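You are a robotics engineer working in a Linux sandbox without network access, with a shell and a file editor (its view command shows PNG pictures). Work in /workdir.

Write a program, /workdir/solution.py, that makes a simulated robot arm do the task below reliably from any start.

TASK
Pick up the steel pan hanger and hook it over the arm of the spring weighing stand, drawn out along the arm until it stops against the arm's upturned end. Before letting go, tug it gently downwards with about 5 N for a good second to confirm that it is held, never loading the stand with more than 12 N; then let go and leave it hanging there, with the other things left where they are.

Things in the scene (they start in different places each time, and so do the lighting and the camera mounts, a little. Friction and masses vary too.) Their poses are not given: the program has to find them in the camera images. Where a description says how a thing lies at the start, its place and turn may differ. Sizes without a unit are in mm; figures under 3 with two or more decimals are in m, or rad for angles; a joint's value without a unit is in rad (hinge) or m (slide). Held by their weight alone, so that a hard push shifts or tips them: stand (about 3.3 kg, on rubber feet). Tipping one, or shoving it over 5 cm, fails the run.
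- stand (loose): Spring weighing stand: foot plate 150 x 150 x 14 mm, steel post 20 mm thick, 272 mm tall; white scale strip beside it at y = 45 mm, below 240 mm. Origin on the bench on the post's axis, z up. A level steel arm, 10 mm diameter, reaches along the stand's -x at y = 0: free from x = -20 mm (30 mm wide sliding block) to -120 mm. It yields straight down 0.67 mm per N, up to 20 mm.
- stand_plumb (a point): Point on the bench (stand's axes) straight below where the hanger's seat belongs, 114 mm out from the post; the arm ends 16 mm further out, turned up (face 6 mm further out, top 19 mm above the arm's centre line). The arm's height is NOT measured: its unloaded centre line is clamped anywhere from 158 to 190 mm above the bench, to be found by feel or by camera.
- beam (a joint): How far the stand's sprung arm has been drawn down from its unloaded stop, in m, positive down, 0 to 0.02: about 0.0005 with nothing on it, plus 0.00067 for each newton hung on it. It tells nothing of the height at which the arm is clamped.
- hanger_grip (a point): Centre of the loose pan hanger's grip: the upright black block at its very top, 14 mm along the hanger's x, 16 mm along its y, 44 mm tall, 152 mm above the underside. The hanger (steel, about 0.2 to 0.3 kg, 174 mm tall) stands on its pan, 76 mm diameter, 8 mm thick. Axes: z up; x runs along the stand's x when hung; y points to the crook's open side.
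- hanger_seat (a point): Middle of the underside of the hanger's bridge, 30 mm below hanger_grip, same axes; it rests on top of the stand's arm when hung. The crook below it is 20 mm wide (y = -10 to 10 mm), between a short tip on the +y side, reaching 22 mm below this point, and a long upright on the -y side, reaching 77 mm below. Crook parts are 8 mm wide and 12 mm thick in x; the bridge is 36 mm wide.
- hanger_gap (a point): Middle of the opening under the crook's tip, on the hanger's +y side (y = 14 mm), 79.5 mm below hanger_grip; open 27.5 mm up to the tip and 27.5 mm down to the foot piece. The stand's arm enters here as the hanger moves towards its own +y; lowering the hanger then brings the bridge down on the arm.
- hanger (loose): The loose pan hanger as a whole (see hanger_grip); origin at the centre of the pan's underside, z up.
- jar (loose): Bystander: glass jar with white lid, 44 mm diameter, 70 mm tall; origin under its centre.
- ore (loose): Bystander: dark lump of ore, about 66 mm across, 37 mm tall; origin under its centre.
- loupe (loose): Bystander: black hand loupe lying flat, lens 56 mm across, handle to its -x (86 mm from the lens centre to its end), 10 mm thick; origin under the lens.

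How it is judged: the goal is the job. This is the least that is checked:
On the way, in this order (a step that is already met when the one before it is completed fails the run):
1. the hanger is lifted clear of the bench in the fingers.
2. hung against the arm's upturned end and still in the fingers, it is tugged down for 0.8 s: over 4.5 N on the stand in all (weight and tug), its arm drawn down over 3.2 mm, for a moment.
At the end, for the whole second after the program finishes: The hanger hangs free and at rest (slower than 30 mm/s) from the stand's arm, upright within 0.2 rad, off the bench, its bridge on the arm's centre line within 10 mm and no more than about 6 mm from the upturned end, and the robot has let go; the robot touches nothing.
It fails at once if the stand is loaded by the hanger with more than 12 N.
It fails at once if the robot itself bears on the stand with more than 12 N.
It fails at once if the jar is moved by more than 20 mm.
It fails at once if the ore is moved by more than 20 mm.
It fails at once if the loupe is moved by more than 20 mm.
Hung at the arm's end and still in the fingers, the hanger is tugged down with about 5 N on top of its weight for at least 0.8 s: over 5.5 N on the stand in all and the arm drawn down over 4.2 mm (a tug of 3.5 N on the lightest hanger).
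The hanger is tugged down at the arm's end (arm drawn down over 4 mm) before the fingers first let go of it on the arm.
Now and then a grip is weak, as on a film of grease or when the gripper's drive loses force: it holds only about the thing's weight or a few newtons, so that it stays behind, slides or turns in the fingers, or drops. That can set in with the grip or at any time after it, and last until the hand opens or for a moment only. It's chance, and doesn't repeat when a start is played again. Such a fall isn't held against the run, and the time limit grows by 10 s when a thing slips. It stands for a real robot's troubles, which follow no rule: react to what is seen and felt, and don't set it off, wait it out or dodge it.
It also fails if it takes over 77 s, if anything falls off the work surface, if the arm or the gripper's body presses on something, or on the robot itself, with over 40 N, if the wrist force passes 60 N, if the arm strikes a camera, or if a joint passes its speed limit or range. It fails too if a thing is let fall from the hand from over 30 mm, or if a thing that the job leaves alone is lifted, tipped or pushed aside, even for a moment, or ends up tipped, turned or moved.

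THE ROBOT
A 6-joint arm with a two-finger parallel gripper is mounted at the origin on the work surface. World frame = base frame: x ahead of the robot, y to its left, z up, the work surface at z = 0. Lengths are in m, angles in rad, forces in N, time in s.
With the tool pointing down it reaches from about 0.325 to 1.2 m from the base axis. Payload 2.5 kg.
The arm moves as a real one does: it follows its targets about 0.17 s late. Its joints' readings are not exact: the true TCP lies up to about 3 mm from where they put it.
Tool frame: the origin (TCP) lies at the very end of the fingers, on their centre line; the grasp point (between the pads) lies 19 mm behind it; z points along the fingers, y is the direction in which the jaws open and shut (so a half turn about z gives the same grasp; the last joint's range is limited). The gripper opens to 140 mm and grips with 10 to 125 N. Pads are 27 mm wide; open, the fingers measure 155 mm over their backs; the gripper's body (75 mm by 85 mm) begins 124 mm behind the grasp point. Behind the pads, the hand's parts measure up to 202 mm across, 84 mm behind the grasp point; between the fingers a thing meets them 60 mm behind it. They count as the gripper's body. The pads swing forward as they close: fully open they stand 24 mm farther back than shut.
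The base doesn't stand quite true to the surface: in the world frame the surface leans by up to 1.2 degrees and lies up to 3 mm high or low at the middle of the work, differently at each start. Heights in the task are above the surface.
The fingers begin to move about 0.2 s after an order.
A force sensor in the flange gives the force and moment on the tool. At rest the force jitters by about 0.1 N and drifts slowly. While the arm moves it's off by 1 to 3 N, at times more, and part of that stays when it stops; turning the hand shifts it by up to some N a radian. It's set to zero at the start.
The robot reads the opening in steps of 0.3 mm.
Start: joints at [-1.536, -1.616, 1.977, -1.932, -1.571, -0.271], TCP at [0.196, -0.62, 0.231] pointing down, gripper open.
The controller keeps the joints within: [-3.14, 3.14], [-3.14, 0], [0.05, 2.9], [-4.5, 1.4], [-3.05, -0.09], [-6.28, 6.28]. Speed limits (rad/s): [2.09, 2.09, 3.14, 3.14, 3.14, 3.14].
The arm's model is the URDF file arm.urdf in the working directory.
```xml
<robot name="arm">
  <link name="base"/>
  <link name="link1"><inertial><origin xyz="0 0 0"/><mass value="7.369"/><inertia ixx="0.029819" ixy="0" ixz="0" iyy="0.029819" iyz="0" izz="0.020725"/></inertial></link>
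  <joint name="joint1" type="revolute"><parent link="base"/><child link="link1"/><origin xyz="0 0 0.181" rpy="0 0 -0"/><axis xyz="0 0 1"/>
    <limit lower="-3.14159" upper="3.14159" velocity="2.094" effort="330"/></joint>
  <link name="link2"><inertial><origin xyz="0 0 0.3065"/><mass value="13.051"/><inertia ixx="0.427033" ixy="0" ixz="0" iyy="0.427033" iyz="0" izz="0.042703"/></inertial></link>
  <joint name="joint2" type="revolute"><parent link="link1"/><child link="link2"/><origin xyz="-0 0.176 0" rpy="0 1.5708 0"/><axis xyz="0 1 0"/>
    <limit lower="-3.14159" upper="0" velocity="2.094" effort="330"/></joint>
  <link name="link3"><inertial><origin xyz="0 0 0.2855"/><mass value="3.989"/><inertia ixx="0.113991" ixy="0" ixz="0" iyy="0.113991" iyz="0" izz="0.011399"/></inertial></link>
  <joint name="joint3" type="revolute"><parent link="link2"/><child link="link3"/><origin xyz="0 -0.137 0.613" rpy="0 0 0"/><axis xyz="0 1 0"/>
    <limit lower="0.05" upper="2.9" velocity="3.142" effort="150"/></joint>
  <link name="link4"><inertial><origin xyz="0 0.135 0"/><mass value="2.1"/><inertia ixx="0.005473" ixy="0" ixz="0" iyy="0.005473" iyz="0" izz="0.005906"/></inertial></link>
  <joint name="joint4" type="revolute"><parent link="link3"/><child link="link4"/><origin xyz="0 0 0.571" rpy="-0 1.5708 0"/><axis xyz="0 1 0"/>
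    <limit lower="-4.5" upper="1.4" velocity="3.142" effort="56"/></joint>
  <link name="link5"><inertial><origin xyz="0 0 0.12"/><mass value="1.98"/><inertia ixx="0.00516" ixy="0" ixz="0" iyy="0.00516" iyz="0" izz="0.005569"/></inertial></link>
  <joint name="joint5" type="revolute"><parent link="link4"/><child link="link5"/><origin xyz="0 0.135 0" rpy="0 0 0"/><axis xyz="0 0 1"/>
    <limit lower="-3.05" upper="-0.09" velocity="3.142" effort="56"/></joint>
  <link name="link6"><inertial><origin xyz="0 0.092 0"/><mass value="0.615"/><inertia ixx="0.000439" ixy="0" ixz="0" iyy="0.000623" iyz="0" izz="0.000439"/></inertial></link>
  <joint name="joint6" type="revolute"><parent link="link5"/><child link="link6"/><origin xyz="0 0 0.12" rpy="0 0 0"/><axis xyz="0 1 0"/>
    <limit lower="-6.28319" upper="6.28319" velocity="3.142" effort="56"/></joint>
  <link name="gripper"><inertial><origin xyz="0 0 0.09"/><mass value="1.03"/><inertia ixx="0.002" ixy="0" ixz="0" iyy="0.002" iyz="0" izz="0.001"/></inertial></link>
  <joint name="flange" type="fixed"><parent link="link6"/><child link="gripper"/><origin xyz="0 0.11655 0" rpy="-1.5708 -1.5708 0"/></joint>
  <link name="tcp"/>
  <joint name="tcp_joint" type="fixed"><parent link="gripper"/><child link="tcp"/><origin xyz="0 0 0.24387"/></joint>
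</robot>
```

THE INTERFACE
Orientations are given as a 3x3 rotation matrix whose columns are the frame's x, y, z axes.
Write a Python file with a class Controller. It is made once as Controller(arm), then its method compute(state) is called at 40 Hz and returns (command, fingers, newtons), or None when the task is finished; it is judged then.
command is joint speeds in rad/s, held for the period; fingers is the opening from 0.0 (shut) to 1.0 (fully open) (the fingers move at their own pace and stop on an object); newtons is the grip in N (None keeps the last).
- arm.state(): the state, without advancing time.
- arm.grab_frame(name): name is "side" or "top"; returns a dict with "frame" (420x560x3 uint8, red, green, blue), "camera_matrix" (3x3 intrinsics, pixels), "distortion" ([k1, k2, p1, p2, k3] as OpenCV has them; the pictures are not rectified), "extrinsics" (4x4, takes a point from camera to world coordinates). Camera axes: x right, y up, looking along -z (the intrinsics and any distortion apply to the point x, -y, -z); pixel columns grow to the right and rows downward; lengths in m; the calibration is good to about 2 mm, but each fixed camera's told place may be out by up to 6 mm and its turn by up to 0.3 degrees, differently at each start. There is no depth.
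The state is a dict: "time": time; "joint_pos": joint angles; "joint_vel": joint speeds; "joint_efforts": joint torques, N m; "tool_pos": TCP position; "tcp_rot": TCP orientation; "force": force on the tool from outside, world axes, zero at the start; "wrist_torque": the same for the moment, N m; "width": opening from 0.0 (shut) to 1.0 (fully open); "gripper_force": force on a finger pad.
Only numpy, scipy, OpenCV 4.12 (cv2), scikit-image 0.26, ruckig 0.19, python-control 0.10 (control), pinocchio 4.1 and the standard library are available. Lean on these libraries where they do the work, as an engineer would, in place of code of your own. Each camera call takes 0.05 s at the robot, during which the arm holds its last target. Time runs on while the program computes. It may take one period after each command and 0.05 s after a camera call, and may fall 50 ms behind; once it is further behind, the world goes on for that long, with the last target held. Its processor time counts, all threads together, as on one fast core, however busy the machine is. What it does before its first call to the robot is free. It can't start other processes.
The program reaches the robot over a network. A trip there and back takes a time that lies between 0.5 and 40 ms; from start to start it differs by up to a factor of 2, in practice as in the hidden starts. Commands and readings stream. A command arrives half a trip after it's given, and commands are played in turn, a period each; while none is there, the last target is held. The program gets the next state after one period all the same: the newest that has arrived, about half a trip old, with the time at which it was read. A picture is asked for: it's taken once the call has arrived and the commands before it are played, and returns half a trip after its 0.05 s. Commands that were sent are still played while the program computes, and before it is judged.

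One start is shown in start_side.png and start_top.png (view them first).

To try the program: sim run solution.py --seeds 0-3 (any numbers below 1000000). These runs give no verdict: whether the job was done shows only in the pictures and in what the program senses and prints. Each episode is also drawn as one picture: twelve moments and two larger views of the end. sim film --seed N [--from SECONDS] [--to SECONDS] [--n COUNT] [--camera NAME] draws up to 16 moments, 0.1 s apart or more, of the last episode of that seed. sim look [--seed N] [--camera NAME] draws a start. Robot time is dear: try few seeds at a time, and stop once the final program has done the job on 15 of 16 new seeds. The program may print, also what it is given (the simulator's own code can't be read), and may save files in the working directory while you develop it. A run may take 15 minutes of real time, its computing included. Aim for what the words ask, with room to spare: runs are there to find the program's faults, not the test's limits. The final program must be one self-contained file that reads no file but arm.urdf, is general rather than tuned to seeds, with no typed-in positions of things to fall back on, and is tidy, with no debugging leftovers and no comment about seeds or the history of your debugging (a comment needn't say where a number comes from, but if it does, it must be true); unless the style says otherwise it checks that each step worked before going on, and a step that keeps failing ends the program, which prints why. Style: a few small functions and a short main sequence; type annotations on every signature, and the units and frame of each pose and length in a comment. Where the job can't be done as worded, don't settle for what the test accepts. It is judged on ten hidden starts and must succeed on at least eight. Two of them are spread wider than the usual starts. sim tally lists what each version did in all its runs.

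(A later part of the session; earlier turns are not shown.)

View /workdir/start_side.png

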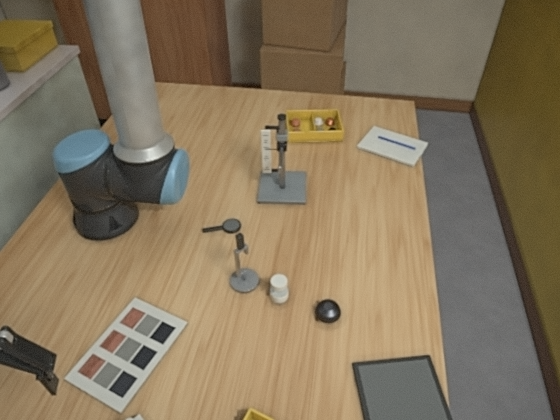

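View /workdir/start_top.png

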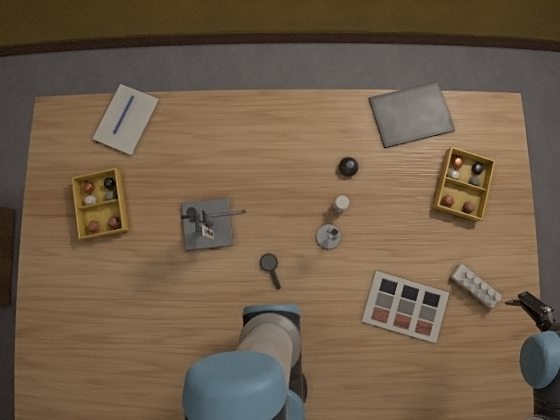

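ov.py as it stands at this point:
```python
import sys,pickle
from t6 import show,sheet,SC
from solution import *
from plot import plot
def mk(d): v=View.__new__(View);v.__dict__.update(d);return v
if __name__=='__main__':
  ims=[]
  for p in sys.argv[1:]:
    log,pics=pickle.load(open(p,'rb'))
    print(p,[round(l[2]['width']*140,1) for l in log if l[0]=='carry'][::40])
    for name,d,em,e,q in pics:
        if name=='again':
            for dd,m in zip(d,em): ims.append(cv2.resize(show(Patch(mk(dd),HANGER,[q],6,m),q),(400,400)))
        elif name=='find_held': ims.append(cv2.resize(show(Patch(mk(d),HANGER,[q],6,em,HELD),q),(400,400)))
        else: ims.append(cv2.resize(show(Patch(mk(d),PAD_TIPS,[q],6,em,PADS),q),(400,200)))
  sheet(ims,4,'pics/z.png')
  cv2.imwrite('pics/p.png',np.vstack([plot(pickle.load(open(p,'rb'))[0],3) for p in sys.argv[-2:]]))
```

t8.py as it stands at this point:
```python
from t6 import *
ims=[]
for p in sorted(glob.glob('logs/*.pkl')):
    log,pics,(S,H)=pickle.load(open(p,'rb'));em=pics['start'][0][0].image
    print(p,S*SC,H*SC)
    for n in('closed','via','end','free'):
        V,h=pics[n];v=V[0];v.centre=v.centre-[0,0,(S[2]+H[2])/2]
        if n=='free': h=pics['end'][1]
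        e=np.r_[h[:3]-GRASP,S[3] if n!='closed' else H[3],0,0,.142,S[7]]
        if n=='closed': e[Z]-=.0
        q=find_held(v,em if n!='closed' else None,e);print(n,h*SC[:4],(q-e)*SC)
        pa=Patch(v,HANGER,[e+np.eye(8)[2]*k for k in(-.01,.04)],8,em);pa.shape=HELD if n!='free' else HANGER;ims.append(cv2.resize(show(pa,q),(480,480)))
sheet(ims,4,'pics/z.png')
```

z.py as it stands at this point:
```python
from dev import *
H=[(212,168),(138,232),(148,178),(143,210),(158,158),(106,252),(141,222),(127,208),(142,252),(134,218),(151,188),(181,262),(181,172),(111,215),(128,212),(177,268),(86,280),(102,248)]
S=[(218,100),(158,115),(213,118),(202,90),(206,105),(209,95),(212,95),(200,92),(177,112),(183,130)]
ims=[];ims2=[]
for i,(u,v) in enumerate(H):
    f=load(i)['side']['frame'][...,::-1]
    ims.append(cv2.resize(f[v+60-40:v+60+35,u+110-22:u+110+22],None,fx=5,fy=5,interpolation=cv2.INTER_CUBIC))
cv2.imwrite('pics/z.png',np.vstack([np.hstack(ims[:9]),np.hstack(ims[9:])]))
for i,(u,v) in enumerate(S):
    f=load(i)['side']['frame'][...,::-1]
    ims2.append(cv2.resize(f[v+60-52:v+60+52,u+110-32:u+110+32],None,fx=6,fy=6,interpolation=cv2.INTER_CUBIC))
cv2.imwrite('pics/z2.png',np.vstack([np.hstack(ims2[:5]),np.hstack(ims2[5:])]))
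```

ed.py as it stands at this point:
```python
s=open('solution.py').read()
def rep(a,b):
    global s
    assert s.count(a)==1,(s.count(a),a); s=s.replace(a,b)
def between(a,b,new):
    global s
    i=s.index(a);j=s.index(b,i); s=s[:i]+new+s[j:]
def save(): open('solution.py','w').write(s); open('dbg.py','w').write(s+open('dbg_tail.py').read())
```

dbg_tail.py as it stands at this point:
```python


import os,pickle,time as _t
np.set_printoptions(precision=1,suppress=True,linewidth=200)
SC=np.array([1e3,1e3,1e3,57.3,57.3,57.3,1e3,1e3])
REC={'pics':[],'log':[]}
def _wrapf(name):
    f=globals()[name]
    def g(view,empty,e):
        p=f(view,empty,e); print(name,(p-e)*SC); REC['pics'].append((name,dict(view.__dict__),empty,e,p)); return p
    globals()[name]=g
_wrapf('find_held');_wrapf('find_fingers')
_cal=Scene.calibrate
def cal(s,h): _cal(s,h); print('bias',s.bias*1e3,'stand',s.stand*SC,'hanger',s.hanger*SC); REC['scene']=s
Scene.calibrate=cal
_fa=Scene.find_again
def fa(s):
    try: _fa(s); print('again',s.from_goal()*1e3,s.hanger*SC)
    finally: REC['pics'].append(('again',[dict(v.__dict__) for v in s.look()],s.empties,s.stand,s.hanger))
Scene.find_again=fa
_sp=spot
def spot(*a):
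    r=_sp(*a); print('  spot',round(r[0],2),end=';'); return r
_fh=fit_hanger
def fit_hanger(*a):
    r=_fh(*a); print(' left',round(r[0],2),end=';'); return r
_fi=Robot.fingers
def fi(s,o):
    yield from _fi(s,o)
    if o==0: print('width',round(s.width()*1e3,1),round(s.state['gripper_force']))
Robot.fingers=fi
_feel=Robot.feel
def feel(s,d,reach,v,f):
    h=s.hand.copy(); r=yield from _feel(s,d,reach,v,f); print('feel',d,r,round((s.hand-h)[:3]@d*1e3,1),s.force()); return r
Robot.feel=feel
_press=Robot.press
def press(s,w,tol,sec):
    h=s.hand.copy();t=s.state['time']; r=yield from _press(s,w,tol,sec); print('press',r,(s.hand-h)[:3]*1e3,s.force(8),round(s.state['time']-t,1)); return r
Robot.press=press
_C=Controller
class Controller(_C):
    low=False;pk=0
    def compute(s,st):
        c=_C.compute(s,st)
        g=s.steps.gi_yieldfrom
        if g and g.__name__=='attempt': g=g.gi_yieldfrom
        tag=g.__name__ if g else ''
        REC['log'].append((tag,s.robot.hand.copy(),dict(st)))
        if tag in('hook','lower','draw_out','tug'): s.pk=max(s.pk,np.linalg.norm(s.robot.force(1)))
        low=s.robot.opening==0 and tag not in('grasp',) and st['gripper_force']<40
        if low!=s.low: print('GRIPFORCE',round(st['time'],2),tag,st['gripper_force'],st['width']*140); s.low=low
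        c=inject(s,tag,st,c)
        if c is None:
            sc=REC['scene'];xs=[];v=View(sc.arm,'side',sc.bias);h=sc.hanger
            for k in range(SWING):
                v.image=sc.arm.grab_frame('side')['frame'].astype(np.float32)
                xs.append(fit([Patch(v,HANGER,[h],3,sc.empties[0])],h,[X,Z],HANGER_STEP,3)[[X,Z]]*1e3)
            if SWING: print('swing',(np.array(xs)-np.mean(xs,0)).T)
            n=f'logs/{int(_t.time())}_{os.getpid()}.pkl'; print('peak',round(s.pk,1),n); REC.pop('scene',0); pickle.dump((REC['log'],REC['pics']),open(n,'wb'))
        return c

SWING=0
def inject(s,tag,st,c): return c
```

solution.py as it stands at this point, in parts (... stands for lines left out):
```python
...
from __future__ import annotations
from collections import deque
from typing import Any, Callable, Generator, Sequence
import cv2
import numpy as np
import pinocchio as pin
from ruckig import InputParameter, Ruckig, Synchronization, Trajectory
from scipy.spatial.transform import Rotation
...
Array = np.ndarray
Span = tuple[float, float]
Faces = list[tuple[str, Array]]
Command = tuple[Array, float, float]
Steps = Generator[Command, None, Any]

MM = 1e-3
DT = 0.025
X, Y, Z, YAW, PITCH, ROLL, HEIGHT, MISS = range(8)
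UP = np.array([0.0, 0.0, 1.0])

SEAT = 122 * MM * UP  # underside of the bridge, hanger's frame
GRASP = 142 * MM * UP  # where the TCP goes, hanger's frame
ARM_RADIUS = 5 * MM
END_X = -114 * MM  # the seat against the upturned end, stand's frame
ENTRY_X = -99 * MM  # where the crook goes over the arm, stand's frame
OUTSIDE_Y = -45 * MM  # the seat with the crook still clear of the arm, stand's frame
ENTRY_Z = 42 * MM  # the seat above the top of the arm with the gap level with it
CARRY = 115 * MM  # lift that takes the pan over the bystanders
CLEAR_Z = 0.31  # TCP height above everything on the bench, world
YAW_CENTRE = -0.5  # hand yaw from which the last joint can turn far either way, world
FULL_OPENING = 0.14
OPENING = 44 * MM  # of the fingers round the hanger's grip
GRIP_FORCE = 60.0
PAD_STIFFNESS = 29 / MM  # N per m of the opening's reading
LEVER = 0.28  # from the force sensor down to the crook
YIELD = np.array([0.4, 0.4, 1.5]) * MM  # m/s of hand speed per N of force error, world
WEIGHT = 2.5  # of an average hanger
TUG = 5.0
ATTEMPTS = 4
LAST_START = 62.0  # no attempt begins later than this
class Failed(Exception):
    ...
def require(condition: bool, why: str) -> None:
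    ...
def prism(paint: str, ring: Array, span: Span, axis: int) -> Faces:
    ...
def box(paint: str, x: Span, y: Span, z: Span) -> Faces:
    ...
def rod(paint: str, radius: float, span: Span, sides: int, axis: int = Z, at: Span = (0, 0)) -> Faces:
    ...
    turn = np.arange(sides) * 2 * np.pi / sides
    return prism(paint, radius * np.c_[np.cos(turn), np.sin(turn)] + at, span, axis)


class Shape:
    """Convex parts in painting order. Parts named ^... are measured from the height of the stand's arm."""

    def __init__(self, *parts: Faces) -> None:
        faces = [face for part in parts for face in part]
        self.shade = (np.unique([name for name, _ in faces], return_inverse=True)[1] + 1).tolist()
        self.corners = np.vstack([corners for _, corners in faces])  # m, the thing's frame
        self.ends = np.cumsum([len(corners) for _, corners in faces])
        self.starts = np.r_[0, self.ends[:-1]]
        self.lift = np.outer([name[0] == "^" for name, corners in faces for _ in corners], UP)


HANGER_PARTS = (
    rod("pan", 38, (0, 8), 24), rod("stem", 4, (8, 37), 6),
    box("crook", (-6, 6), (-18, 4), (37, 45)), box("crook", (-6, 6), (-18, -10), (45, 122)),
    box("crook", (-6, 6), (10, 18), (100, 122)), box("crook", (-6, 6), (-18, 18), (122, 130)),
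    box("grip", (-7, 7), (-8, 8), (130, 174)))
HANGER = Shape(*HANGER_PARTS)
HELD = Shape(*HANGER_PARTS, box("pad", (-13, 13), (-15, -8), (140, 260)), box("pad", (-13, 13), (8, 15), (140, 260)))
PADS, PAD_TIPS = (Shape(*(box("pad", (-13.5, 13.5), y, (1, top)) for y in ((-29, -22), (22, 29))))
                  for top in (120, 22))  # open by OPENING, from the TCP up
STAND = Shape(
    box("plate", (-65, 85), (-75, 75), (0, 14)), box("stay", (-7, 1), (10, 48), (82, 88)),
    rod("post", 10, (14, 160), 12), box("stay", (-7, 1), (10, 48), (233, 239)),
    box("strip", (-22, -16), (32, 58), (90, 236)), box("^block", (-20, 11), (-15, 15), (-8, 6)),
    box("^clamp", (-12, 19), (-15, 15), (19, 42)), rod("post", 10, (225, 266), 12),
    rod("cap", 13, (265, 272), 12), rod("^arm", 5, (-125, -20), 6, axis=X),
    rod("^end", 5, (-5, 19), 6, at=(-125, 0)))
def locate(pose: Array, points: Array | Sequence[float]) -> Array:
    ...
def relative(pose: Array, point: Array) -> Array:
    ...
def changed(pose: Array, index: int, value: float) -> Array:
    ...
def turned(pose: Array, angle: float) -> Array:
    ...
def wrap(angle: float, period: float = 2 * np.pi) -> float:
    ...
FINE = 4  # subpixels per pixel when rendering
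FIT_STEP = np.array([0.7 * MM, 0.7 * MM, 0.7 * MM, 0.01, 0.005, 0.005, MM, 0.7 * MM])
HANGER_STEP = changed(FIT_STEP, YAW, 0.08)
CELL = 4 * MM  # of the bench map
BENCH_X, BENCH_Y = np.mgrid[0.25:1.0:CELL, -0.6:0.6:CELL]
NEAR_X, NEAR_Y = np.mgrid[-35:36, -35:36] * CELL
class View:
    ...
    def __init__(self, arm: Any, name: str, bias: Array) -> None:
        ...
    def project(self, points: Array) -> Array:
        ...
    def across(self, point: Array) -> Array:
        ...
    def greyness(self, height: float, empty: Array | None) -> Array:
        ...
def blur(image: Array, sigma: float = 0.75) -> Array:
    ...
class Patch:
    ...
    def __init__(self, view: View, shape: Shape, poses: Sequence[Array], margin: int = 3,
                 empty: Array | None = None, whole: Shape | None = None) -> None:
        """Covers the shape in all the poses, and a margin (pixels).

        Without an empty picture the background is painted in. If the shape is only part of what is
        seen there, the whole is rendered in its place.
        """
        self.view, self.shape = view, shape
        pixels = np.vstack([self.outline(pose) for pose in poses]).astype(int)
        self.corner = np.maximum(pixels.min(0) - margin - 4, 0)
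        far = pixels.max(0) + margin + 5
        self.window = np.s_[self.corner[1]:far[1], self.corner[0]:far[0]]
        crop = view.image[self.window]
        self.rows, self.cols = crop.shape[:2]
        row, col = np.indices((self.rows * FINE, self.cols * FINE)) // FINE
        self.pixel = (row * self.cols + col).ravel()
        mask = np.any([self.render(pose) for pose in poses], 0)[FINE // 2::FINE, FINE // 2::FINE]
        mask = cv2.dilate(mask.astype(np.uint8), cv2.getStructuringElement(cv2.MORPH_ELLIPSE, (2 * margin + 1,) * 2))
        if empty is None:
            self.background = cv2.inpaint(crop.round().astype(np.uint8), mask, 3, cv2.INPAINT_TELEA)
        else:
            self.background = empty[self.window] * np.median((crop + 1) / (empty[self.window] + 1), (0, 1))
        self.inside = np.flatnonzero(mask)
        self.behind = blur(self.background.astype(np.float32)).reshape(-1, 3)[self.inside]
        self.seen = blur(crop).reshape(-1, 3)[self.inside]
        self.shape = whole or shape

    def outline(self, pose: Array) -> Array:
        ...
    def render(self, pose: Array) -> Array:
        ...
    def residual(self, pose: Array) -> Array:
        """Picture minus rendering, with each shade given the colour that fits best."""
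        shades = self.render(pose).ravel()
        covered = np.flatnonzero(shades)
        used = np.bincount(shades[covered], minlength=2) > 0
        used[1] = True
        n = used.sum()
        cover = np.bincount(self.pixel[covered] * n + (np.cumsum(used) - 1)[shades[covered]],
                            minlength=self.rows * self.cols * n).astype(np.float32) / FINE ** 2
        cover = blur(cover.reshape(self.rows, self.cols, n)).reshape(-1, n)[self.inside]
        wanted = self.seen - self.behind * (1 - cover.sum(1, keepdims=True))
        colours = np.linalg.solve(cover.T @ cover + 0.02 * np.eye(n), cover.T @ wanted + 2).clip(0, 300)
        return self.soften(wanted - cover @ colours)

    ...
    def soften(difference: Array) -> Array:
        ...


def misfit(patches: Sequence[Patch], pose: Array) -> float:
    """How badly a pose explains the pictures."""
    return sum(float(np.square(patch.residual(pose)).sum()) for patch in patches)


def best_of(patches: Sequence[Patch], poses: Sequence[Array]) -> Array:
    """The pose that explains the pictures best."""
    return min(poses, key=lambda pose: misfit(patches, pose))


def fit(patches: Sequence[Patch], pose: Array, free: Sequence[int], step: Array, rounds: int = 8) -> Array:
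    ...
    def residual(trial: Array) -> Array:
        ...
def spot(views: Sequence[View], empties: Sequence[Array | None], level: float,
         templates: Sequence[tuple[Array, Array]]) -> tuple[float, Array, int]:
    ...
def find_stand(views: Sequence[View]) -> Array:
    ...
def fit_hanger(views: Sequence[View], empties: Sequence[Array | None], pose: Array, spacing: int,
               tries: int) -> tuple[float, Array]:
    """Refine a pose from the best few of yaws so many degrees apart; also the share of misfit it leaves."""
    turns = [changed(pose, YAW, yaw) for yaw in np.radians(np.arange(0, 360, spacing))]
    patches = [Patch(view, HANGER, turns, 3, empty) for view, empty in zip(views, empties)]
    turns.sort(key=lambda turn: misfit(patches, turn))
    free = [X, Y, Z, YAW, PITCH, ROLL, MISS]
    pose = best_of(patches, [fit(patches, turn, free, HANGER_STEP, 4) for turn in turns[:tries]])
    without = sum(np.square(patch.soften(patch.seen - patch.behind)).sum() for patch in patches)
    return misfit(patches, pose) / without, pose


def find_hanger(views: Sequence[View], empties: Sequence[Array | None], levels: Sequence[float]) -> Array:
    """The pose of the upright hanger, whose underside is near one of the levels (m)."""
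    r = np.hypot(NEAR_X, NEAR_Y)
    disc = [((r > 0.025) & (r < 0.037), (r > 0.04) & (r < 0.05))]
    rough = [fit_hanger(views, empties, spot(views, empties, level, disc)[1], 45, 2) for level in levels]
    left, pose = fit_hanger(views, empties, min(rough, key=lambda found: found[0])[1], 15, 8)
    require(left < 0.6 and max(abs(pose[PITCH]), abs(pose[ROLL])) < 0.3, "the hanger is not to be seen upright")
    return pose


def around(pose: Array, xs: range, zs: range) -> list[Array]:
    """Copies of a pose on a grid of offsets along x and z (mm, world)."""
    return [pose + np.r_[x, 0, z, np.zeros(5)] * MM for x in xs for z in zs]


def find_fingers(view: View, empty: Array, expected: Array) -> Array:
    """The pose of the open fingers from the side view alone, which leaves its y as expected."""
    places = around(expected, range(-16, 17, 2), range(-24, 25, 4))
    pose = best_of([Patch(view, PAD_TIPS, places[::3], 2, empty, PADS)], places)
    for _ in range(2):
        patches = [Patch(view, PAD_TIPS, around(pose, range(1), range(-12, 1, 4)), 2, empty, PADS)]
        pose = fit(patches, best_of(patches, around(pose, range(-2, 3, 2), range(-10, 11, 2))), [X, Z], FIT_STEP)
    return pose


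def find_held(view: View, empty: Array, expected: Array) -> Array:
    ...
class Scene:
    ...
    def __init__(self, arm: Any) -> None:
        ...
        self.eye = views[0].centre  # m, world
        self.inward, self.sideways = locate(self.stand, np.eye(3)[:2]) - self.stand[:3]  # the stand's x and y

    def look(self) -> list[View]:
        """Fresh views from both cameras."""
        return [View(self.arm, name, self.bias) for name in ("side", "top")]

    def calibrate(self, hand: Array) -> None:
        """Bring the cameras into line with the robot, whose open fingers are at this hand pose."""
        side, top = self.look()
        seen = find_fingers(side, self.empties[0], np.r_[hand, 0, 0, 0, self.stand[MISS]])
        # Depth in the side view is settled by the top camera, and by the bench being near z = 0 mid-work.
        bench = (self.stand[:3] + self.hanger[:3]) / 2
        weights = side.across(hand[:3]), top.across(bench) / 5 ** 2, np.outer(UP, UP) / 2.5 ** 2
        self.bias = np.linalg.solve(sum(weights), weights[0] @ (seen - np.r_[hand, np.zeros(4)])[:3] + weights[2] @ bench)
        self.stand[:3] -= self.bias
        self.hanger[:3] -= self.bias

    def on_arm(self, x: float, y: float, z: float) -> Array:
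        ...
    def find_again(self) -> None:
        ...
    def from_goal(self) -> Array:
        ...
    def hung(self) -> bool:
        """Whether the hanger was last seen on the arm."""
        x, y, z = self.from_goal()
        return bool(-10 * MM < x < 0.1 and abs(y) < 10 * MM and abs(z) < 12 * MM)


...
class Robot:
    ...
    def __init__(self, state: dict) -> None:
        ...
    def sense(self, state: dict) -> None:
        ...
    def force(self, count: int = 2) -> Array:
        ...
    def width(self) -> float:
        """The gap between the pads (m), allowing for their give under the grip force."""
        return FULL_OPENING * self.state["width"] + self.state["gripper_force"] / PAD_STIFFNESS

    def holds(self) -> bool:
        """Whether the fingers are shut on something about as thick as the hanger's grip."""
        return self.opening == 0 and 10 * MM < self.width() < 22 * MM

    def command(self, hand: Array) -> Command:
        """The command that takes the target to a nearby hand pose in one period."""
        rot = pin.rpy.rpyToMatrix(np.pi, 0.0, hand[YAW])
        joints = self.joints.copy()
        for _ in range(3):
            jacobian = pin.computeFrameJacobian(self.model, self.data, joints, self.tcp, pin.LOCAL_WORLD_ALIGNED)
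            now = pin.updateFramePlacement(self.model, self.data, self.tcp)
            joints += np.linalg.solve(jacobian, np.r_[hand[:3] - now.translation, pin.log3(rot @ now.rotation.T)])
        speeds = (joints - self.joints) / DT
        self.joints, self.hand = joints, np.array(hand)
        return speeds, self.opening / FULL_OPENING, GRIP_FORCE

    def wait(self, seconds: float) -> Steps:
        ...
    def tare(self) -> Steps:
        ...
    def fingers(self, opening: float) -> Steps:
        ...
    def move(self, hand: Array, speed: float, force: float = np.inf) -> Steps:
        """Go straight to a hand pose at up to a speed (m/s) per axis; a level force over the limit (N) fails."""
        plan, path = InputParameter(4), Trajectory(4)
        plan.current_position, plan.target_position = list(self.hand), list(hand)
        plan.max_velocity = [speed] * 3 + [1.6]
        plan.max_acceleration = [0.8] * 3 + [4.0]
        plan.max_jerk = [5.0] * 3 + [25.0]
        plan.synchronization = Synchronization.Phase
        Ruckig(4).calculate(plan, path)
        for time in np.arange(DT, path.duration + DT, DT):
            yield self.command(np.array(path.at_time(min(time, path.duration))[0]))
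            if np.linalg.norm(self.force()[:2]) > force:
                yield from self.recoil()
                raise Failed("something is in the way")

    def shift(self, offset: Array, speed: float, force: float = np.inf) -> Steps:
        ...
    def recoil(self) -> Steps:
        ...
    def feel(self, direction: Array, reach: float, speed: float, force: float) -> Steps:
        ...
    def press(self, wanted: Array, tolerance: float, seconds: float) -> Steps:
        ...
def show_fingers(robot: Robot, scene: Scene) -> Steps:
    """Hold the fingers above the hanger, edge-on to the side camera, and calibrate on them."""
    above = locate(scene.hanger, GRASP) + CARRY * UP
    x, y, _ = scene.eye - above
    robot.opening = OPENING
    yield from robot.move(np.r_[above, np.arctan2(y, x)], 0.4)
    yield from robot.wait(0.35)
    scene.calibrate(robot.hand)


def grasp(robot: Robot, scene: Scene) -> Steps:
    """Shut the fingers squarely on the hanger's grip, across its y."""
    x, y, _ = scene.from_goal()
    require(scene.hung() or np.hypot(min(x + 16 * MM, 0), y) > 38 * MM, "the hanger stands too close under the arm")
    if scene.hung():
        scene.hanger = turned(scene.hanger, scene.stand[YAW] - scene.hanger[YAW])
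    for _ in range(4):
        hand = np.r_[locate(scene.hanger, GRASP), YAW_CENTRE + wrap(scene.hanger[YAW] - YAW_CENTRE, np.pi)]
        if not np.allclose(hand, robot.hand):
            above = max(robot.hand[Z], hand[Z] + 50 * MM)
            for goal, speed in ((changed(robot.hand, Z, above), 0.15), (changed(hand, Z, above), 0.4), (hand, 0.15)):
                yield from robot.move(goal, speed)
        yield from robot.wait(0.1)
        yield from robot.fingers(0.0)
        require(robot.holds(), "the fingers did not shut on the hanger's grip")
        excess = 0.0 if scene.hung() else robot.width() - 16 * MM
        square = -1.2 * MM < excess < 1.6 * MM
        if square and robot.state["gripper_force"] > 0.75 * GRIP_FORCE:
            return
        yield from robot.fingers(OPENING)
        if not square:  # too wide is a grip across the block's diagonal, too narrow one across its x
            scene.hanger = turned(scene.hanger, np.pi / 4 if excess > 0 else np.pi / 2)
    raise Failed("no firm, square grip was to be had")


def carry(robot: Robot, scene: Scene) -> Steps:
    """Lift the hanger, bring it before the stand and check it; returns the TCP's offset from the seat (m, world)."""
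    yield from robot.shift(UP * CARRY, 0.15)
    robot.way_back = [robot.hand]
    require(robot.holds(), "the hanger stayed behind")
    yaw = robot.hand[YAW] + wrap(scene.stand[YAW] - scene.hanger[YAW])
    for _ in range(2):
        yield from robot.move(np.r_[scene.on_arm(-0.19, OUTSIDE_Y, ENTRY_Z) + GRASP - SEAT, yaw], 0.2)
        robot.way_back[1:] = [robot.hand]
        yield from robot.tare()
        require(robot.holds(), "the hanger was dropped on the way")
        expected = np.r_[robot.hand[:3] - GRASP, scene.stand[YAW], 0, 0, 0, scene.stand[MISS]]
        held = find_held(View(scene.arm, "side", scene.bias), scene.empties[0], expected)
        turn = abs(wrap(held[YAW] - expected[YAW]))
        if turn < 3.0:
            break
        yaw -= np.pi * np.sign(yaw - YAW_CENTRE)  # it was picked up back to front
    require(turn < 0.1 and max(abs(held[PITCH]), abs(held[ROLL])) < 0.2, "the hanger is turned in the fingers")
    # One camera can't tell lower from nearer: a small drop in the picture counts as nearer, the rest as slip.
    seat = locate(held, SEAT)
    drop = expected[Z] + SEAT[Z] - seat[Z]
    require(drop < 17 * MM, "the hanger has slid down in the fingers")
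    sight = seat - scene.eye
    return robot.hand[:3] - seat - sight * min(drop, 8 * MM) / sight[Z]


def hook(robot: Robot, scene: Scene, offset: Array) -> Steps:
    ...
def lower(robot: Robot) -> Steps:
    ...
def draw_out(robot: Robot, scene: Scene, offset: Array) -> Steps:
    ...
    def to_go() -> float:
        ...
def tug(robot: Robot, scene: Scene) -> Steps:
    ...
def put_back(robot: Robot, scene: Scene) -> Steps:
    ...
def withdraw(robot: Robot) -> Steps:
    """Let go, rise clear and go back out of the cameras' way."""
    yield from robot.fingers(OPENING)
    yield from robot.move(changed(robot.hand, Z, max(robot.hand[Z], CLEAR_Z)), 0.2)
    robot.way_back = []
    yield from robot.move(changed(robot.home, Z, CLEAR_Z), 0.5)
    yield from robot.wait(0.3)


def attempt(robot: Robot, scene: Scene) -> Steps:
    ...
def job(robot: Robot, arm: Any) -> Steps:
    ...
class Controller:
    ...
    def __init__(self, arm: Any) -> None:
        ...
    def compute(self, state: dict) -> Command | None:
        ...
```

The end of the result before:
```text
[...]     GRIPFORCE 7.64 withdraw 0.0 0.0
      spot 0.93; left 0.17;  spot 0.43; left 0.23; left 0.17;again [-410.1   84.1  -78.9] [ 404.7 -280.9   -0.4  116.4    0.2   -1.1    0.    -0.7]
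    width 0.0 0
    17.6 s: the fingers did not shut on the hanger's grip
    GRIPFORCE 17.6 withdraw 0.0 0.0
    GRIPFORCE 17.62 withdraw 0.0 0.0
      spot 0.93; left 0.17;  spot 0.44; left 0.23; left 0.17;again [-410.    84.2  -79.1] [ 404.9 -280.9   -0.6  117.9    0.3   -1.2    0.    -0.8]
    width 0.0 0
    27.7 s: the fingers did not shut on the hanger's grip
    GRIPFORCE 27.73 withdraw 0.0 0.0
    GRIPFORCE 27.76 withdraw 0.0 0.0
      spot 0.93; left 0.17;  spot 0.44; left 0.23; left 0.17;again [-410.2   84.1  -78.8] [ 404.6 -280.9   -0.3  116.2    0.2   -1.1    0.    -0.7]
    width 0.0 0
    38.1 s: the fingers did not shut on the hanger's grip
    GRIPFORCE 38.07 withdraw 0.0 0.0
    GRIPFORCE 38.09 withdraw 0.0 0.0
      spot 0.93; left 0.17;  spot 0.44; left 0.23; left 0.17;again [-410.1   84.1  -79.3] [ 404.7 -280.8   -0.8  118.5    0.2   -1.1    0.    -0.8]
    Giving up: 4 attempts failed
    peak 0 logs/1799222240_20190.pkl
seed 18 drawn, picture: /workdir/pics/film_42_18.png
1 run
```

```bash
cd /workdir; python - <<'E'
from ed import *
rep("    def command(",'''    def firm(self) -> bool:
        """Whether the pads press about as hard as they were told to."""
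        return self.state["gripper_force"] > 0.8 * GRIP_FORCE

    def command(''')
rep('robot.state["gripper_force"] > 0.75 * GRIP_FORCE','robot.firm()')
rep('''    require(robot.holds(), "the hanger stayed behind")
''','''    require(robot.holds(), "the hanger stayed behind")
    require(robot.firm(), "the grip weakened in the lift")
''')
rep('''        require(robot.holds(), "the hanger was dropped on the way")
''','''        require(robot.holds(), "the hanger was dropped on the way")
        require(robot.firm(), "the grip weakened on the way")
''')
rep("abs(z) < 12 * MM","abs(z) < 20 * MM");rep("left < 0.6","left < 0.7")
rep("[speed] * 3 + [1.6]","[speed] * 3 + [1.4]")
rep("CLEAR_Z), 0.5)","CLEAR_Z), 0.4)")
rep("GRASP = 142","GRASP = 140")
save()
E
cat > t10.py <<'E'
import glob,pickle
from ov import *
np.set_printoptions(precision=1,suppress=True,linewidth=200)
ims=[]
for p in sorted(glob.glob('logs/*.pkl')):
    log,pics=pickle.load(open(p,'rb'))
    for name,d,em,e,q in pics:
        if name=='find_fingers':
            v=mk(d);q2=find_fingers(v,em,e)
            pa=Patch(v,PAD_TIPS,around(q2,range(1),range(-12,1,4)),2,em,PADS)
            print(p,((q-e)*SC)[[0,2]],((q2-e)*SC)[[0,2]],round(misfit([pa],q2)/np.square(pa.soften(pa.seen-pa.behind)).sum(),2))
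            ims.append(cv2.resize(show(Patch(v,PAD_TIPS,around(e,range(-16,17,32),range(-24,25,48)),2,em,PADS),q2),(480,240)))
sheet(ims,4,'pics/z.png')
E
python t10.py
```

View /workdir/pics/z.png

```text
logs/1799221018_18361.pkl [6.  3.6] [5.8 2.6] 0.16
logs/1799221020_18359.pkl [ 2. -2.] [ 2.2 -3.1] 0.15
logs/1799221021_18355.pkl [ 0.2 -3.6] [ 0.2 -4.6] 0.22
logs/1799221083_18357.pkl [-4.  0.] [-3.8 -1.8] 0.16
logs/1799221531_25659.pkl [-2.8  2.1] [-2.8  2.1] 0.13
logs/1799221535_25655.pkl [-1.6  1.5] [-1.6  1.5] 0.13
logs/1799221538_25658.pkl [0.4 4.6] [0.4 4.6] 0.3
logs/1799221576_25653.pkl [-3.6 -1.4] [-3.6 -1.4] 0.15
logs/1799221602_29263.pkl [-0.2 -7.4] [-0.2 -7.4] 0.3
logs/1799221609_29527.pkl [3.7 1.4] [3.7 1.4] 0.13
logs/1799221739_3658.pkl [-4.  4.] [-4.  4.] 0.27
logs/1799221741_3659.pkl [-0.4  9.1] [-0.4  9.1] 0.12
logs/1799221791_8215.pkl [-1.1  4.5] [-1.1  4.5] 0.11
logs/1799221792_8216.pkl [0. 4.] [0. 4.] 0.19
logs/1799221873_11499.pkl [-1.  -5.8] [-1.  -5.8] 0.13
logs/1799221932_13289.pkl [-0.7  0.7] [-0.7  0.7] 0.21
logs/1799222158_16612.pkl [-4.  0.] [-4.  0.] 0.24
logs/1799222163_16613.pkl [-2. -6.] [-2. -6.] 0.14
logs/1799222240_20190.pkl [ 16. -16.] [ 16. -16.] 0.43
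```

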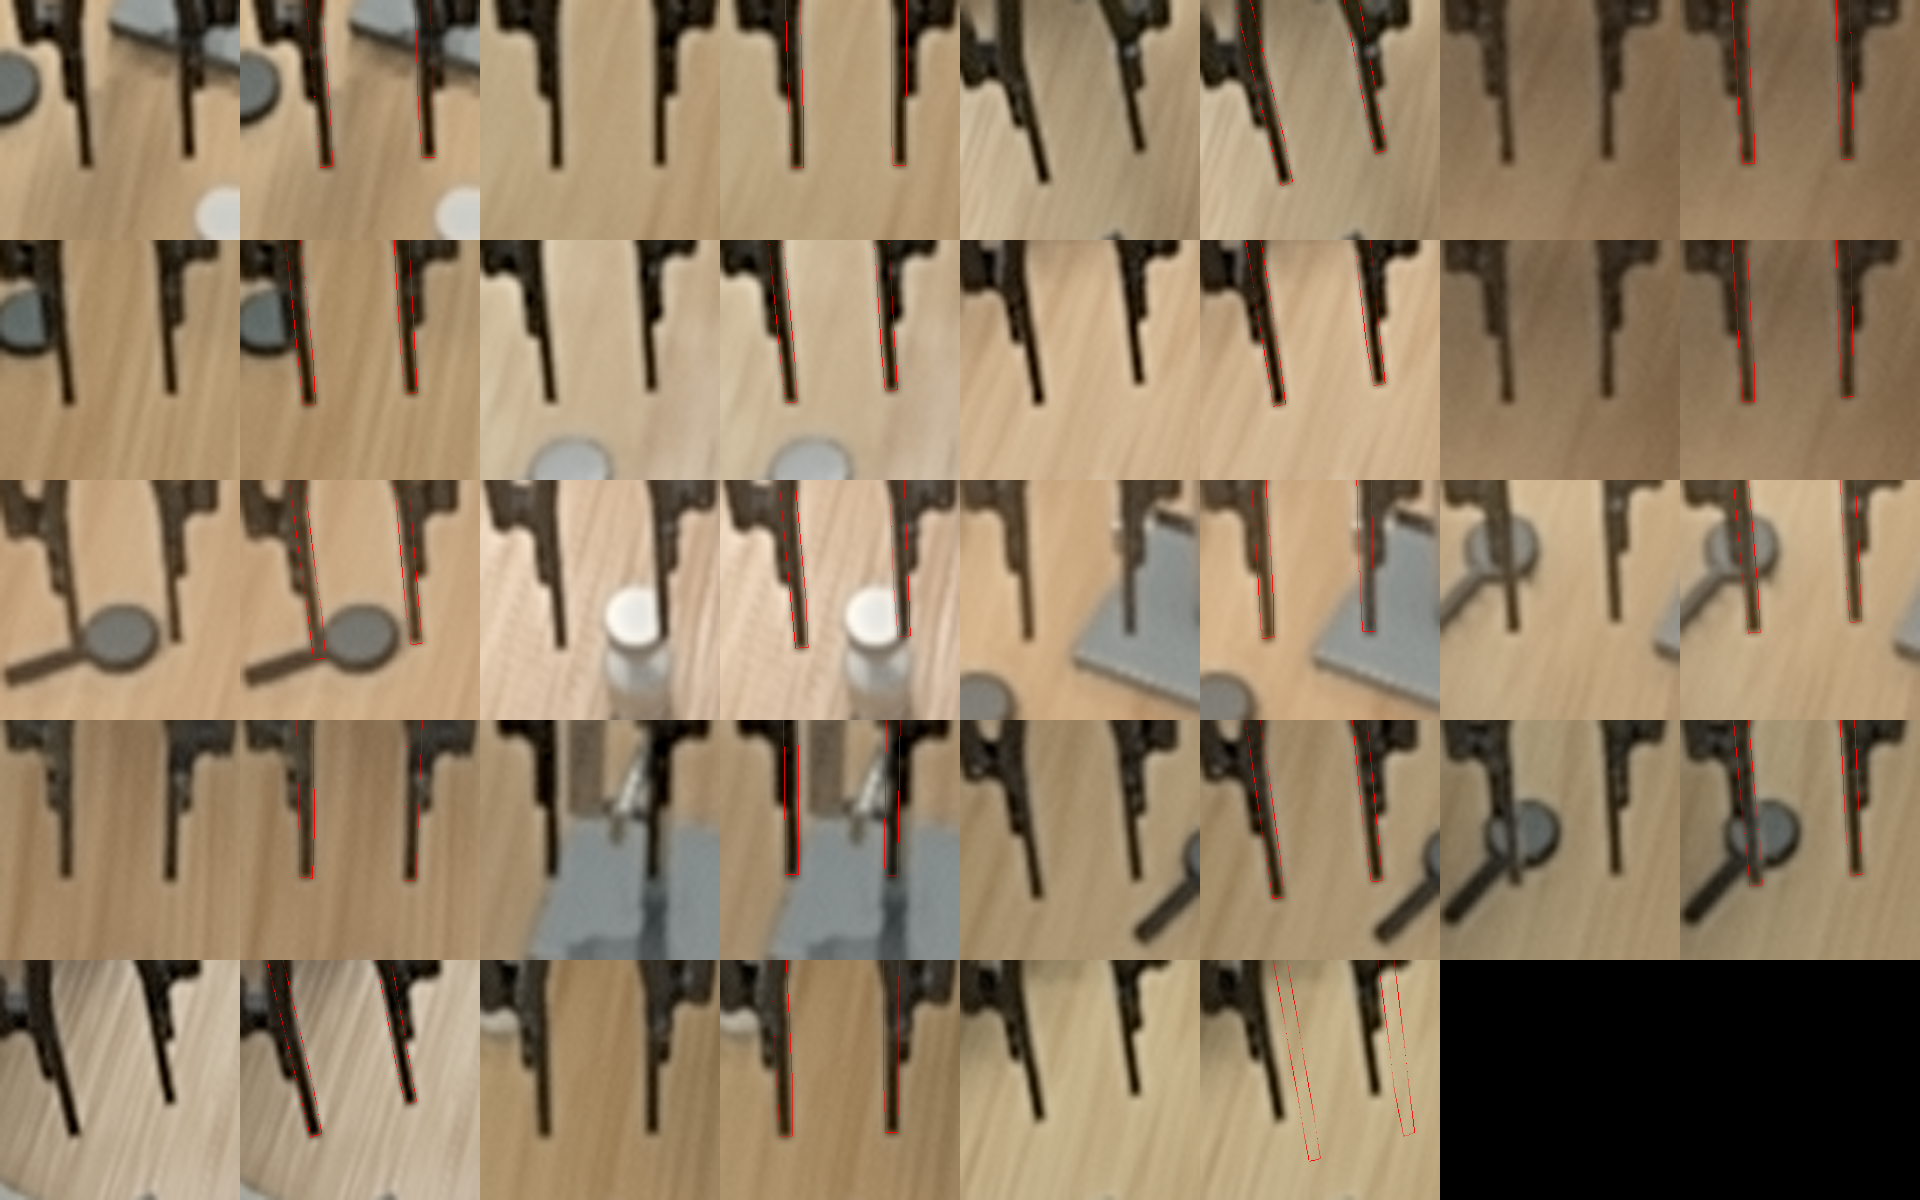

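```bash
cd /workdir; python - <<'E'
from ed import *
rep('''    def __init__(self, *parts: Faces) -> None:
''','''    def __init__(self, *parts: Faces, black: bool = False) -> None:
        self.black = black
''')
between("HELD = Shape","STAND = Shape",'''HELD = Shape(*HANGER_PARTS, *(box("pad", (-13.5, 13.5), y, (140, 260)) for y in ((-15, -8), (8, 15))))
# The pads at OPENING, in the frame of a hand pose, and just their ends.
PADS = Shape(*(box("pad", (-13.5, 13.5), y, (1, 120)) for y in ((-29, -22), (22, 29))), black=True)
PAD_TIPS = Shape(*(box("pad", (-13.5, 13.5), y, (1, 22)) for y in ((-29, -22), (22, 29))))
''')
rep('''            self.background = empty[self.window] * np.median((crop + 1) / (empty[self.window] + 1), (0, 1))
''','''            light = np.clip(100 * (crop + 1) / (empty[self.window] + 1), 0, 255)  # %, follows the robot's shadow
            self.background = empty[self.window] * cv2.medianBlur(light.round().astype(np.uint8), 41) / 100
''')
rep('''        self.shape = whole or shape
''','''        self.shape = whole or shape
        self.brightest = 0.6 * self.behind.mean(0) if self.shape.black else 300
''')
rep(".clip(0, 300)",".clip(0, self.brightest)")
rep('''def best_of(''','''def unexplained(patches: Sequence[Patch], pose: Array) -> float:
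    """The misfit of a pose as a share of the misfit with nothing there."""
    return misfit(patches, pose) / sum(np.square(patch.soften(patch.seen - patch.behind)).sum() for patch in patches)


def best_of(''')
between("    without = sum(","def find_hanger",'''    return unexplained(patches, pose), pose


''')
rep("also the share of misfit it leaves","also returns the unexplained share")
rep('''def find_fingers(view: View, empty: Array, expected: Array) -> Array:
    """The pose of the open fingers from the side view alone, which leaves its y as expected."""''','''def find_fingers(view: View, empty: Array, expected: Array) -> Array | None:
    """The pose of the open fingers from the side view alone, which leaves its y as expected."""''')
rep('''range(-10, 11, 2))), [X, Z], FIT_STEP)
    return pose
''','''range(-10, 11, 2))), [X, Z], FIT_STEP)
    return pose if unexplained(patches, pose) < 0.45 else None
''')
rep('''    def calibrate(self, hand: Array) -> None:
        """Bring the cameras into line with the robot, whose open fingers are at this hand pose."""
        side, top = self.look()
        seen = find_fingers(side, self.empties[0], np.r_[hand, 0, 0, 0, self.stand[MISS]])
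''','''    def calibrate(self, hand: Array) -> bool:
        """Bring the cameras into line with the robot's open fingers at a hand pose; False if they aren't seen."""
        side, top = self.look()
        seen = find_fingers(side, self.empties[0], np.r_[hand, 0, 0, 0, self.stand[MISS]])
        if seen is None:
            return False
''')
rep("weights[0] @ (seen - np.r_[hand, np.zeros(4)])[:3] + weights[2] @ bench)","weights[0] @ (seen[:3] - hand[:3]) + weights[2] @ bench)")
rep("        self.hanger[:3] -= self.bias\n","        self.hanger[:3] -= self.bias\n        return True\n")
between("    above = locate(scene.hanger, GRASP) + CARRY","def grasp(",'''    robot.opening = OPENING
    for higher in (0.0, 0.04, 0.08):  # each has another background
        above = locate(scene.hanger, GRASP) + (CARRY + higher) * UP
        x, y, _ = scene.eye - above
        yield from robot.move(np.r_[above, np.arctan2(y, x)], 0.4)
        yield from robot.wait(0.35)
        if scene.calibrate(robot.hand):
            return
    raise Failed("the side camera does not see the fingers")


''')
rep("(changed(hand, Z, above), 0.45)","(changed(hand, Z, above), 0.4)")
t=open('dbg_tail.py').read()
t=t.replace("print(name,(p-e)*SC); REC['pics'].append((name,dict(view.__dict__),empty,e,p))","print(name,None if p is None else (p-e)*SC); REC['pics'].append((name,dict(view.__dict__),empty,e,e if p is None else p))")
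t=t.replace("def cal(s,h): _cal(s,h);","def cal(s,h): r=_cal(s,h);").replace("REC['scene']=s","REC['scene']=s; return r")
open('dbg_tail.py','w').write(t)
save()
E
python t10.py
cat > t11.py <<'E'
import glob,pickle
from ov import *
import solution as so
np.set_printoptions(precision=1,suppress=True,linewidth=200)
for p in sorted(glob.glob('logs/*.pkl')):
    log,pics=pickle.load(open(p,'rb'))
    for name,d,em,e,q in pics:
        if name=='find_held':
            v=mk(d);q2=find_held(v,em,e);pa=[Patch(v,HANGER,[changed(q2,YAW,q2[YAW]+k*np.pi/2) for k in range(4)],4,em,HELD)]
            c=[misfit(pa,fit(pa,changed(q2,YAW,q2[YAW]+k*np.pi/2),[X,Z,ROLL],HANGER_STEP,3)) for k in range(4)]
            print(p[-9:],((q-e)*SC)[[0,2,3,4,5]],((q2-e)*SC)[[0,2,3,4,5]],np.round(100*np.array(c)/c[0]-100),round(unexplained(pa,q2),2),end=' ')
        if name=='again':
            try:
                h=find_hanger([mk(x) for x in d],em,[e[Z],e[Z]+e[HEIGHT]-.117]);print('|',(relative(e,locate(h,SEAT))-[END_X,0,e[HEIGHT]+.005])*1e3,round(wrap(h[YAW]-e[YAW])*57.3),end='')
            except Failed: print('| none',end='')
    print()
E
OMP_NUM_THREADS=1 python t11.py
```

```text
logs/1799221018_18361.pkl [6.  3.6] [5.8 2.6] 0.16
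logs/1799221020_18359.pkl [ 2. -2.] [ 2.2 -3.1] 0.15
logs/1799221021_18355.pkl [ 0.2 -3.6] [ 0.2 -4.6] 0.22
logs/1799221083_18357.pkl [-4.  0.] [-3.8 -1.8] 0.16
logs/1799221531_25659.pkl [-2.8  2.1] [-2.8  2.1] 0.13
logs/1799221535_25655.pkl [-1.6  1.5] [-1.6  1.5] 0.13
logs/1799221538_25658.pkl [0.4 4.6] [0.4 4.6] 0.3
logs/1799221576_25653.pkl [-3.6 -1.4] [-3.6 -1.4] 0.15
logs/1799221602_29263.pkl [-0.2 -7.4] [-0.2 -7.4] 0.3
logs/1799221609_29527.pkl [3.7 1.4] [3.7 1.4] 0.13
logs/1799221739_3658.pkl [-4.  4.] [-4.  4.] 0.27
logs/1799221741_3659.pkl [-0.4  9.1] [-0.4  9.1] 0.12
logs/1799221791_8215.pkl [-1.1  4.5] [-1.1  4.5] 0.11
logs/1799221792_8216.pkl [0. 4.] [0. 4.] 0.19
logs/1799221873_11499.pkl [-1.  -5.8] [-1.  -5.8] 0.13
logs/1799221932_13289.pkl [-0.7  0.7] [-0.7  0.7] 0.21
logs/1799222158_16612.pkl [-4.  0.] [-4.  0.] 0.24
logs/1799222163_16613.pkl [-2. -6.] [-2. -6.] 0.14
logs/1799222240_20190.pkl [ 16. -16.] [ 16. -16.] 0.43
Traceback (most recent call last):
  File "<stdin>", line 64, in <module>
  File "/workdir/ed.py", line 4, in rep
    assert s.count(a)==1,(s.count(a),a); s=s.replace(a,b)
           ^^^^^^^^^^^^^
AssertionError: (0, '(changed(hand, Z, above), 0.45)')
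Traceback (most recent call last):
  File "/workdir/t11.py", line 11, in <module>
    print(p[-9:],((q-e)*SC)[[0,2,3,4,5]],((q2-e)*SC)[[0,2,3,4,5]],np.round(100*np.array(c)/c[0]-100),round(unexplained(pa,q2),2),end=' ')
                                                                                                           ^^^^^^^^^^^
NameError: name 'unexplained' is not defined
```

```bash
cd /workdir; cat > e1.py <<'E'
from ed import *
rep('''    def __init__(self, *parts: Faces) -> None:
''','''    def __init__(self, *parts: Faces, black: bool = False) -> None:
        self.black = black
''')
between("HELD = Shape","STAND = Shape",'''HELD = Shape(*HANGER_PARTS, *(box("pad", (-13.5, 13.5), y, (140, 260)) for y in ((-15, -8), (8, 15))))
# The pads at OPENING, in the frame of a hand pose, and just their ends.
PADS = Shape(*(box("pad", (-13.5, 13.5), y, (1, 120)) for y in ((-29, -22), (22, 29))), black=True)
PAD_TIPS = Shape(*(box("pad", (-13.5, 13.5), y, (1, 22)) for y in ((-29, -22), (22, 29))))
''')
rep('''            self.background = empty[self.window] * np.median((crop + 1) / (empty[self.window] + 1), (0, 1))
''','''            light = np.clip(100 * (crop + 1) / (empty[self.window] + 1), 0, 255)  # %, follows the robot's shadow
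            self.background = empty[self.window] * cv2.medianBlur(light.round().astype(np.uint8), 41) / 100
''')
rep('''        self.shape = whole or shape
''','''        self.shape = whole or shape
        self.brightest = 0.6 * self.behind.mean(0) if self.shape.black else 300
''')
rep(".clip(0, 300)",".clip(0, self.brightest)")
rep('''def best_of(''','''def unexplained(patches: Sequence[Patch], pose: Array) -> float:
    """The misfit of a pose as a share of the misfit with nothing there."""
    return misfit(patches, pose) / sum(np.square(patch.soften(patch.seen - patch.behind)).sum() for patch in patches)


def best_of(''')
between("    without = sum(","def find_hanger",'''    return unexplained(patches, pose), pose


''')
rep("also the share of misfit it leaves","also returns the unexplained share")
rep('''def find_fingers(view: View, empty: Array, expected: Array) -> Array:''','''def find_fingers(view: View, empty: Array, expected: Array) -> Array | None:''')
rep('''range(-10, 11, 2))), [X, Z], FIT_STEP)
    return pose
''','''range(-10, 11, 2))), [X, Z], FIT_STEP)
    return pose if unexplained(patches, pose) < 0.45 else None
''')
rep('''    def calibrate(self, hand: Array) -> None:
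        """Bring the cameras into line with the robot, whose open fingers are at this hand pose."""
        side, top = self.look()
        seen = find_fingers(side, self.empties[0], np.r_[hand, 0, 0, 0, self.stand[MISS]])
''','''    def calibrate(self, hand: Array) -> bool:
        """Bring the cameras into line with the robot's open fingers at a hand pose; False if they aren't seen."""
        side, top = self.look()
        seen = find_fingers(side, self.empties[0], np.r_[hand, 0, 0, 0, self.stand[MISS]])
        if seen is None:
            return False
''')
rep("weights[0] @ (seen - np.r_[hand, np.zeros(4)])[:3] + weights[2] @ bench)","weights[0] @ (seen[:3] - hand[:3]) + weights[2] @ bench)")
rep("        self.hanger[:3] -= self.bias\n","        self.hanger[:3] -= self.bias\n        return True\n")
between("    above = locate(scene.hanger, GRASP) + CARRY","def grasp(",'''    robot.opening = OPENING
    for higher in (0.0, 0.04, 0.08):  # each has another background
        above = locate(scene.hanger, GRASP) + (CARRY + higher) * UP
        x, y, _ = scene.eye - above
        yield from robot.move(np.r_[above, np.arctan2(y, x)], 0.4)
        yield from robot.wait(0.35)
        if scene.calibrate(robot.hand):
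            return
    raise Failed("the side camera does not see the fingers")


''')
t=open('dbg_tail.py').read()
t=t.replace("print(name,(p-e)*SC); REC['pics'].append((name,dict(view.__dict__),empty,e,p))","print(name,None if p is None else (p-e)*SC); REC['pics'].append((name,dict(view.__dict__),empty,e,e if p is None else p))")
t=t.replace("def cal(s,h): _cal(s,h);","def cal(s,h): r=_cal(s,h);").replace("REC['scene']=s","REC['scene']=s; return r")
open('dbg_tail.py','w').write(t)
save()
E
python e1.py && python t10.py && OMP_NUM_THREADS=1 python t11.py
```

```text
logs/1799221018_18361.pkl [6.  3.6] [5.8 2.2] 0.17
logs/1799221020_18359.pkl [ 2. -2.] [ 2.2 -3.7] 0.2
logs/1799221021_18355.pkl [ 0.2 -3.6] [-0.2 -4.2] 0.25
logs/1799221083_18357.pkl [-4.  0.] [-3.8 -1.9] 0.18
logs/1799221531_25659.pkl [-2.8  2.1] [-2.9  2.2] 0.18
logs/1799221535_25655.pkl [-1.6  1.5] [-1.6  1.3] 0.19
logs/1799221538_25658.pkl [0.4 4.6] [0.8 5.6] 0.29
logs/1799221576_25653.pkl [-3.6 -1.4] [-3.8 -2.4] 0.18
logs/1799221602_29263.pkl [-0.2 -7.4] [-0.4 -7.2] 0.36
logs/1799221609_29527.pkl [3.7 1.4] [3.7 1.6] 0.15
logs/1799221739_3658.pkl [-4.  4.] [-4.   3.5] 0.35
logs/1799221741_3659.pkl [-0.4  9.1] [-0.3  9.2] 0.14
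logs/1799221791_8215.pkl [-1.1  4.5] [-1.2  4.2] 0.12
logs/1799221792_8216.pkl [0. 4.] [0.2 3.2] 0.26
logs/1799221873_11499.pkl [-1.  -5.8] [-1.1 -5.7] 0.19
logs/1799221932_13289.pkl [-0.7  0.7] [-0.5  0.8] 0.25
logs/1799222158_16612.pkl [-4.  0.] [-4.3 -0. ] 0.23
logs/1799222163_16613.pkl [-2. -6.] [-2.1 -6.1] 0.18
logs/1799222240_20190.pkl [ 16. -16.] [0.8 9.3] 0.33
18361.pkl [ 0.4 -6.3  0.   1.9 -1.3] [ 0.2 -6.7  0.   1.8 -1.4] [ 0. 45. 87. 90.] 0.15 | [ 0.1  0.6 -2. ] 0
18359.pkl [-0.6 -8.3  0.   1.5  0. ] [-0.  -7.7  0.   0.6  0. ] [ 0. 92. 56. 87.] 0.19 | [-0.2  3.  -1.9] 6
18355.pkl [3.2 2.7 0.  2.2 0.7] [3.5 2.3 0.  2.2 0.9] [  0. 172. 105. 182.] 0.12 | [-1.   2.1 -5.6] -5
18357.pkl [-2.7 -0.1  0.   1.   0.6] [-0.3  2.7  0.   0.  -0.1] [ 0. 16. 26. 25.] 0.28 | [-105.4   58.1  -67.2] -3318357.pkl [ 0.6 -1.   0.   1.6 -1.2] [ 0.4  2.3  0.   0.  -0.5] [-0. 29. 35. 43.] 0.23 | [ 1.2  2.3 -5.5] 6
25659.pkl [-1.   1.2  0.  -1.1 -0.7] [-1.5  0.3  0.  -0.7 -0.6] [  0. 106.  55. 110.] 0.11 | [ 1.1  2.4 -3.1] 1
25655.pkl [-1.4  2.1  0.   0.  -0.3] [-1.5  1.9  0.   0.3 -0.3] [-0. 80. 51. 90.] 0.12 | [ 0.2  1.7 -3.8] 11
25658.pkl [ 0.1 -6.2  0.   1.8 -1.4] [-0.2 -7.4  0.   2.9 -1.3] [ 0. 73. 56. 97.] 0.16 | [ 0.8  0.9 -0.6] -3
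| [-103.3   58.8  -66. ] -2725653.pkl [ 0.9 -5.6  0.   3.6 -2.2] [-0.6  1.9  0.   0.  -0.3] [ 0. 27. 32. 42.] 0.23 | [ 1.5  2.5 -4.9] 6
29263.pkl [ 0.2 -1.2  0.   0.3  0.5] [ 0.2 -1.4  0.   0.8  0.5] [ 0. 73. 35. 72.] 0.14 | [ 0.6  0.9 -0.6] -11
29527.pkl [-2.8  1.   0.  -0.8  0.6] [-2.8  0.5  0.  -0.1  0.6] [  0. 123.  77. 131.] 0.11 | [ 0.3  2.2 -4.5] 0
_3658.pkl [-0.5 -4.   0.   0.5 -0.3] [-0.3 -4.6  0.   1.3 -1. ] [ 0.  8. 27. 28.] 0.24 | [ 1.4  2.8 -6.7] 7
_3659.pkl [-1.6  3.6  0.   0.   0.1] [-2.2  3.5  0.   0.2  0.3] [ 0. 58. 62. 80.] 0.15 | [ 1.8  0.3 -4.3] -13
| none
| none
11499.pkl [0.4 0.8 0.  1.4 0.5] [1.2 0.7 0.  2.2 0.5] [  0. 119.  47. 113.] 0.16 | [  1.7   1.4 -10.5] 4
13289.pkl [ 0.2 -6.4  0.   4.3 -2.2] [ 1.7  0.6  0.   0.1 -1.3] [-0. 43. 26. 50.] 0.21 | none
16612.pkl [ 1.4  2.9  0.  -0.5  0.2] [ 1.4  2.9  0.  -0.3  0.1] [  0. 125.  43. 139.] 0.14 | [ 1.3 -0.1 -5.2] -13
16613.pkl [ 1.1 -2.4  0.   1.7 -1. ] [-0.2 -1.2  0.   1.2 -0.5] [ 0. 44. 22. 56.] 0.22 | [ 1.5  1.5 -4.1] -5
| [-410.1   84.1  -78.7] 39| [-409.9   84.2  -79.2] 39| [-410.    84.1  -79. ] 39| [-409.9   84.2  -79. ] 39
```

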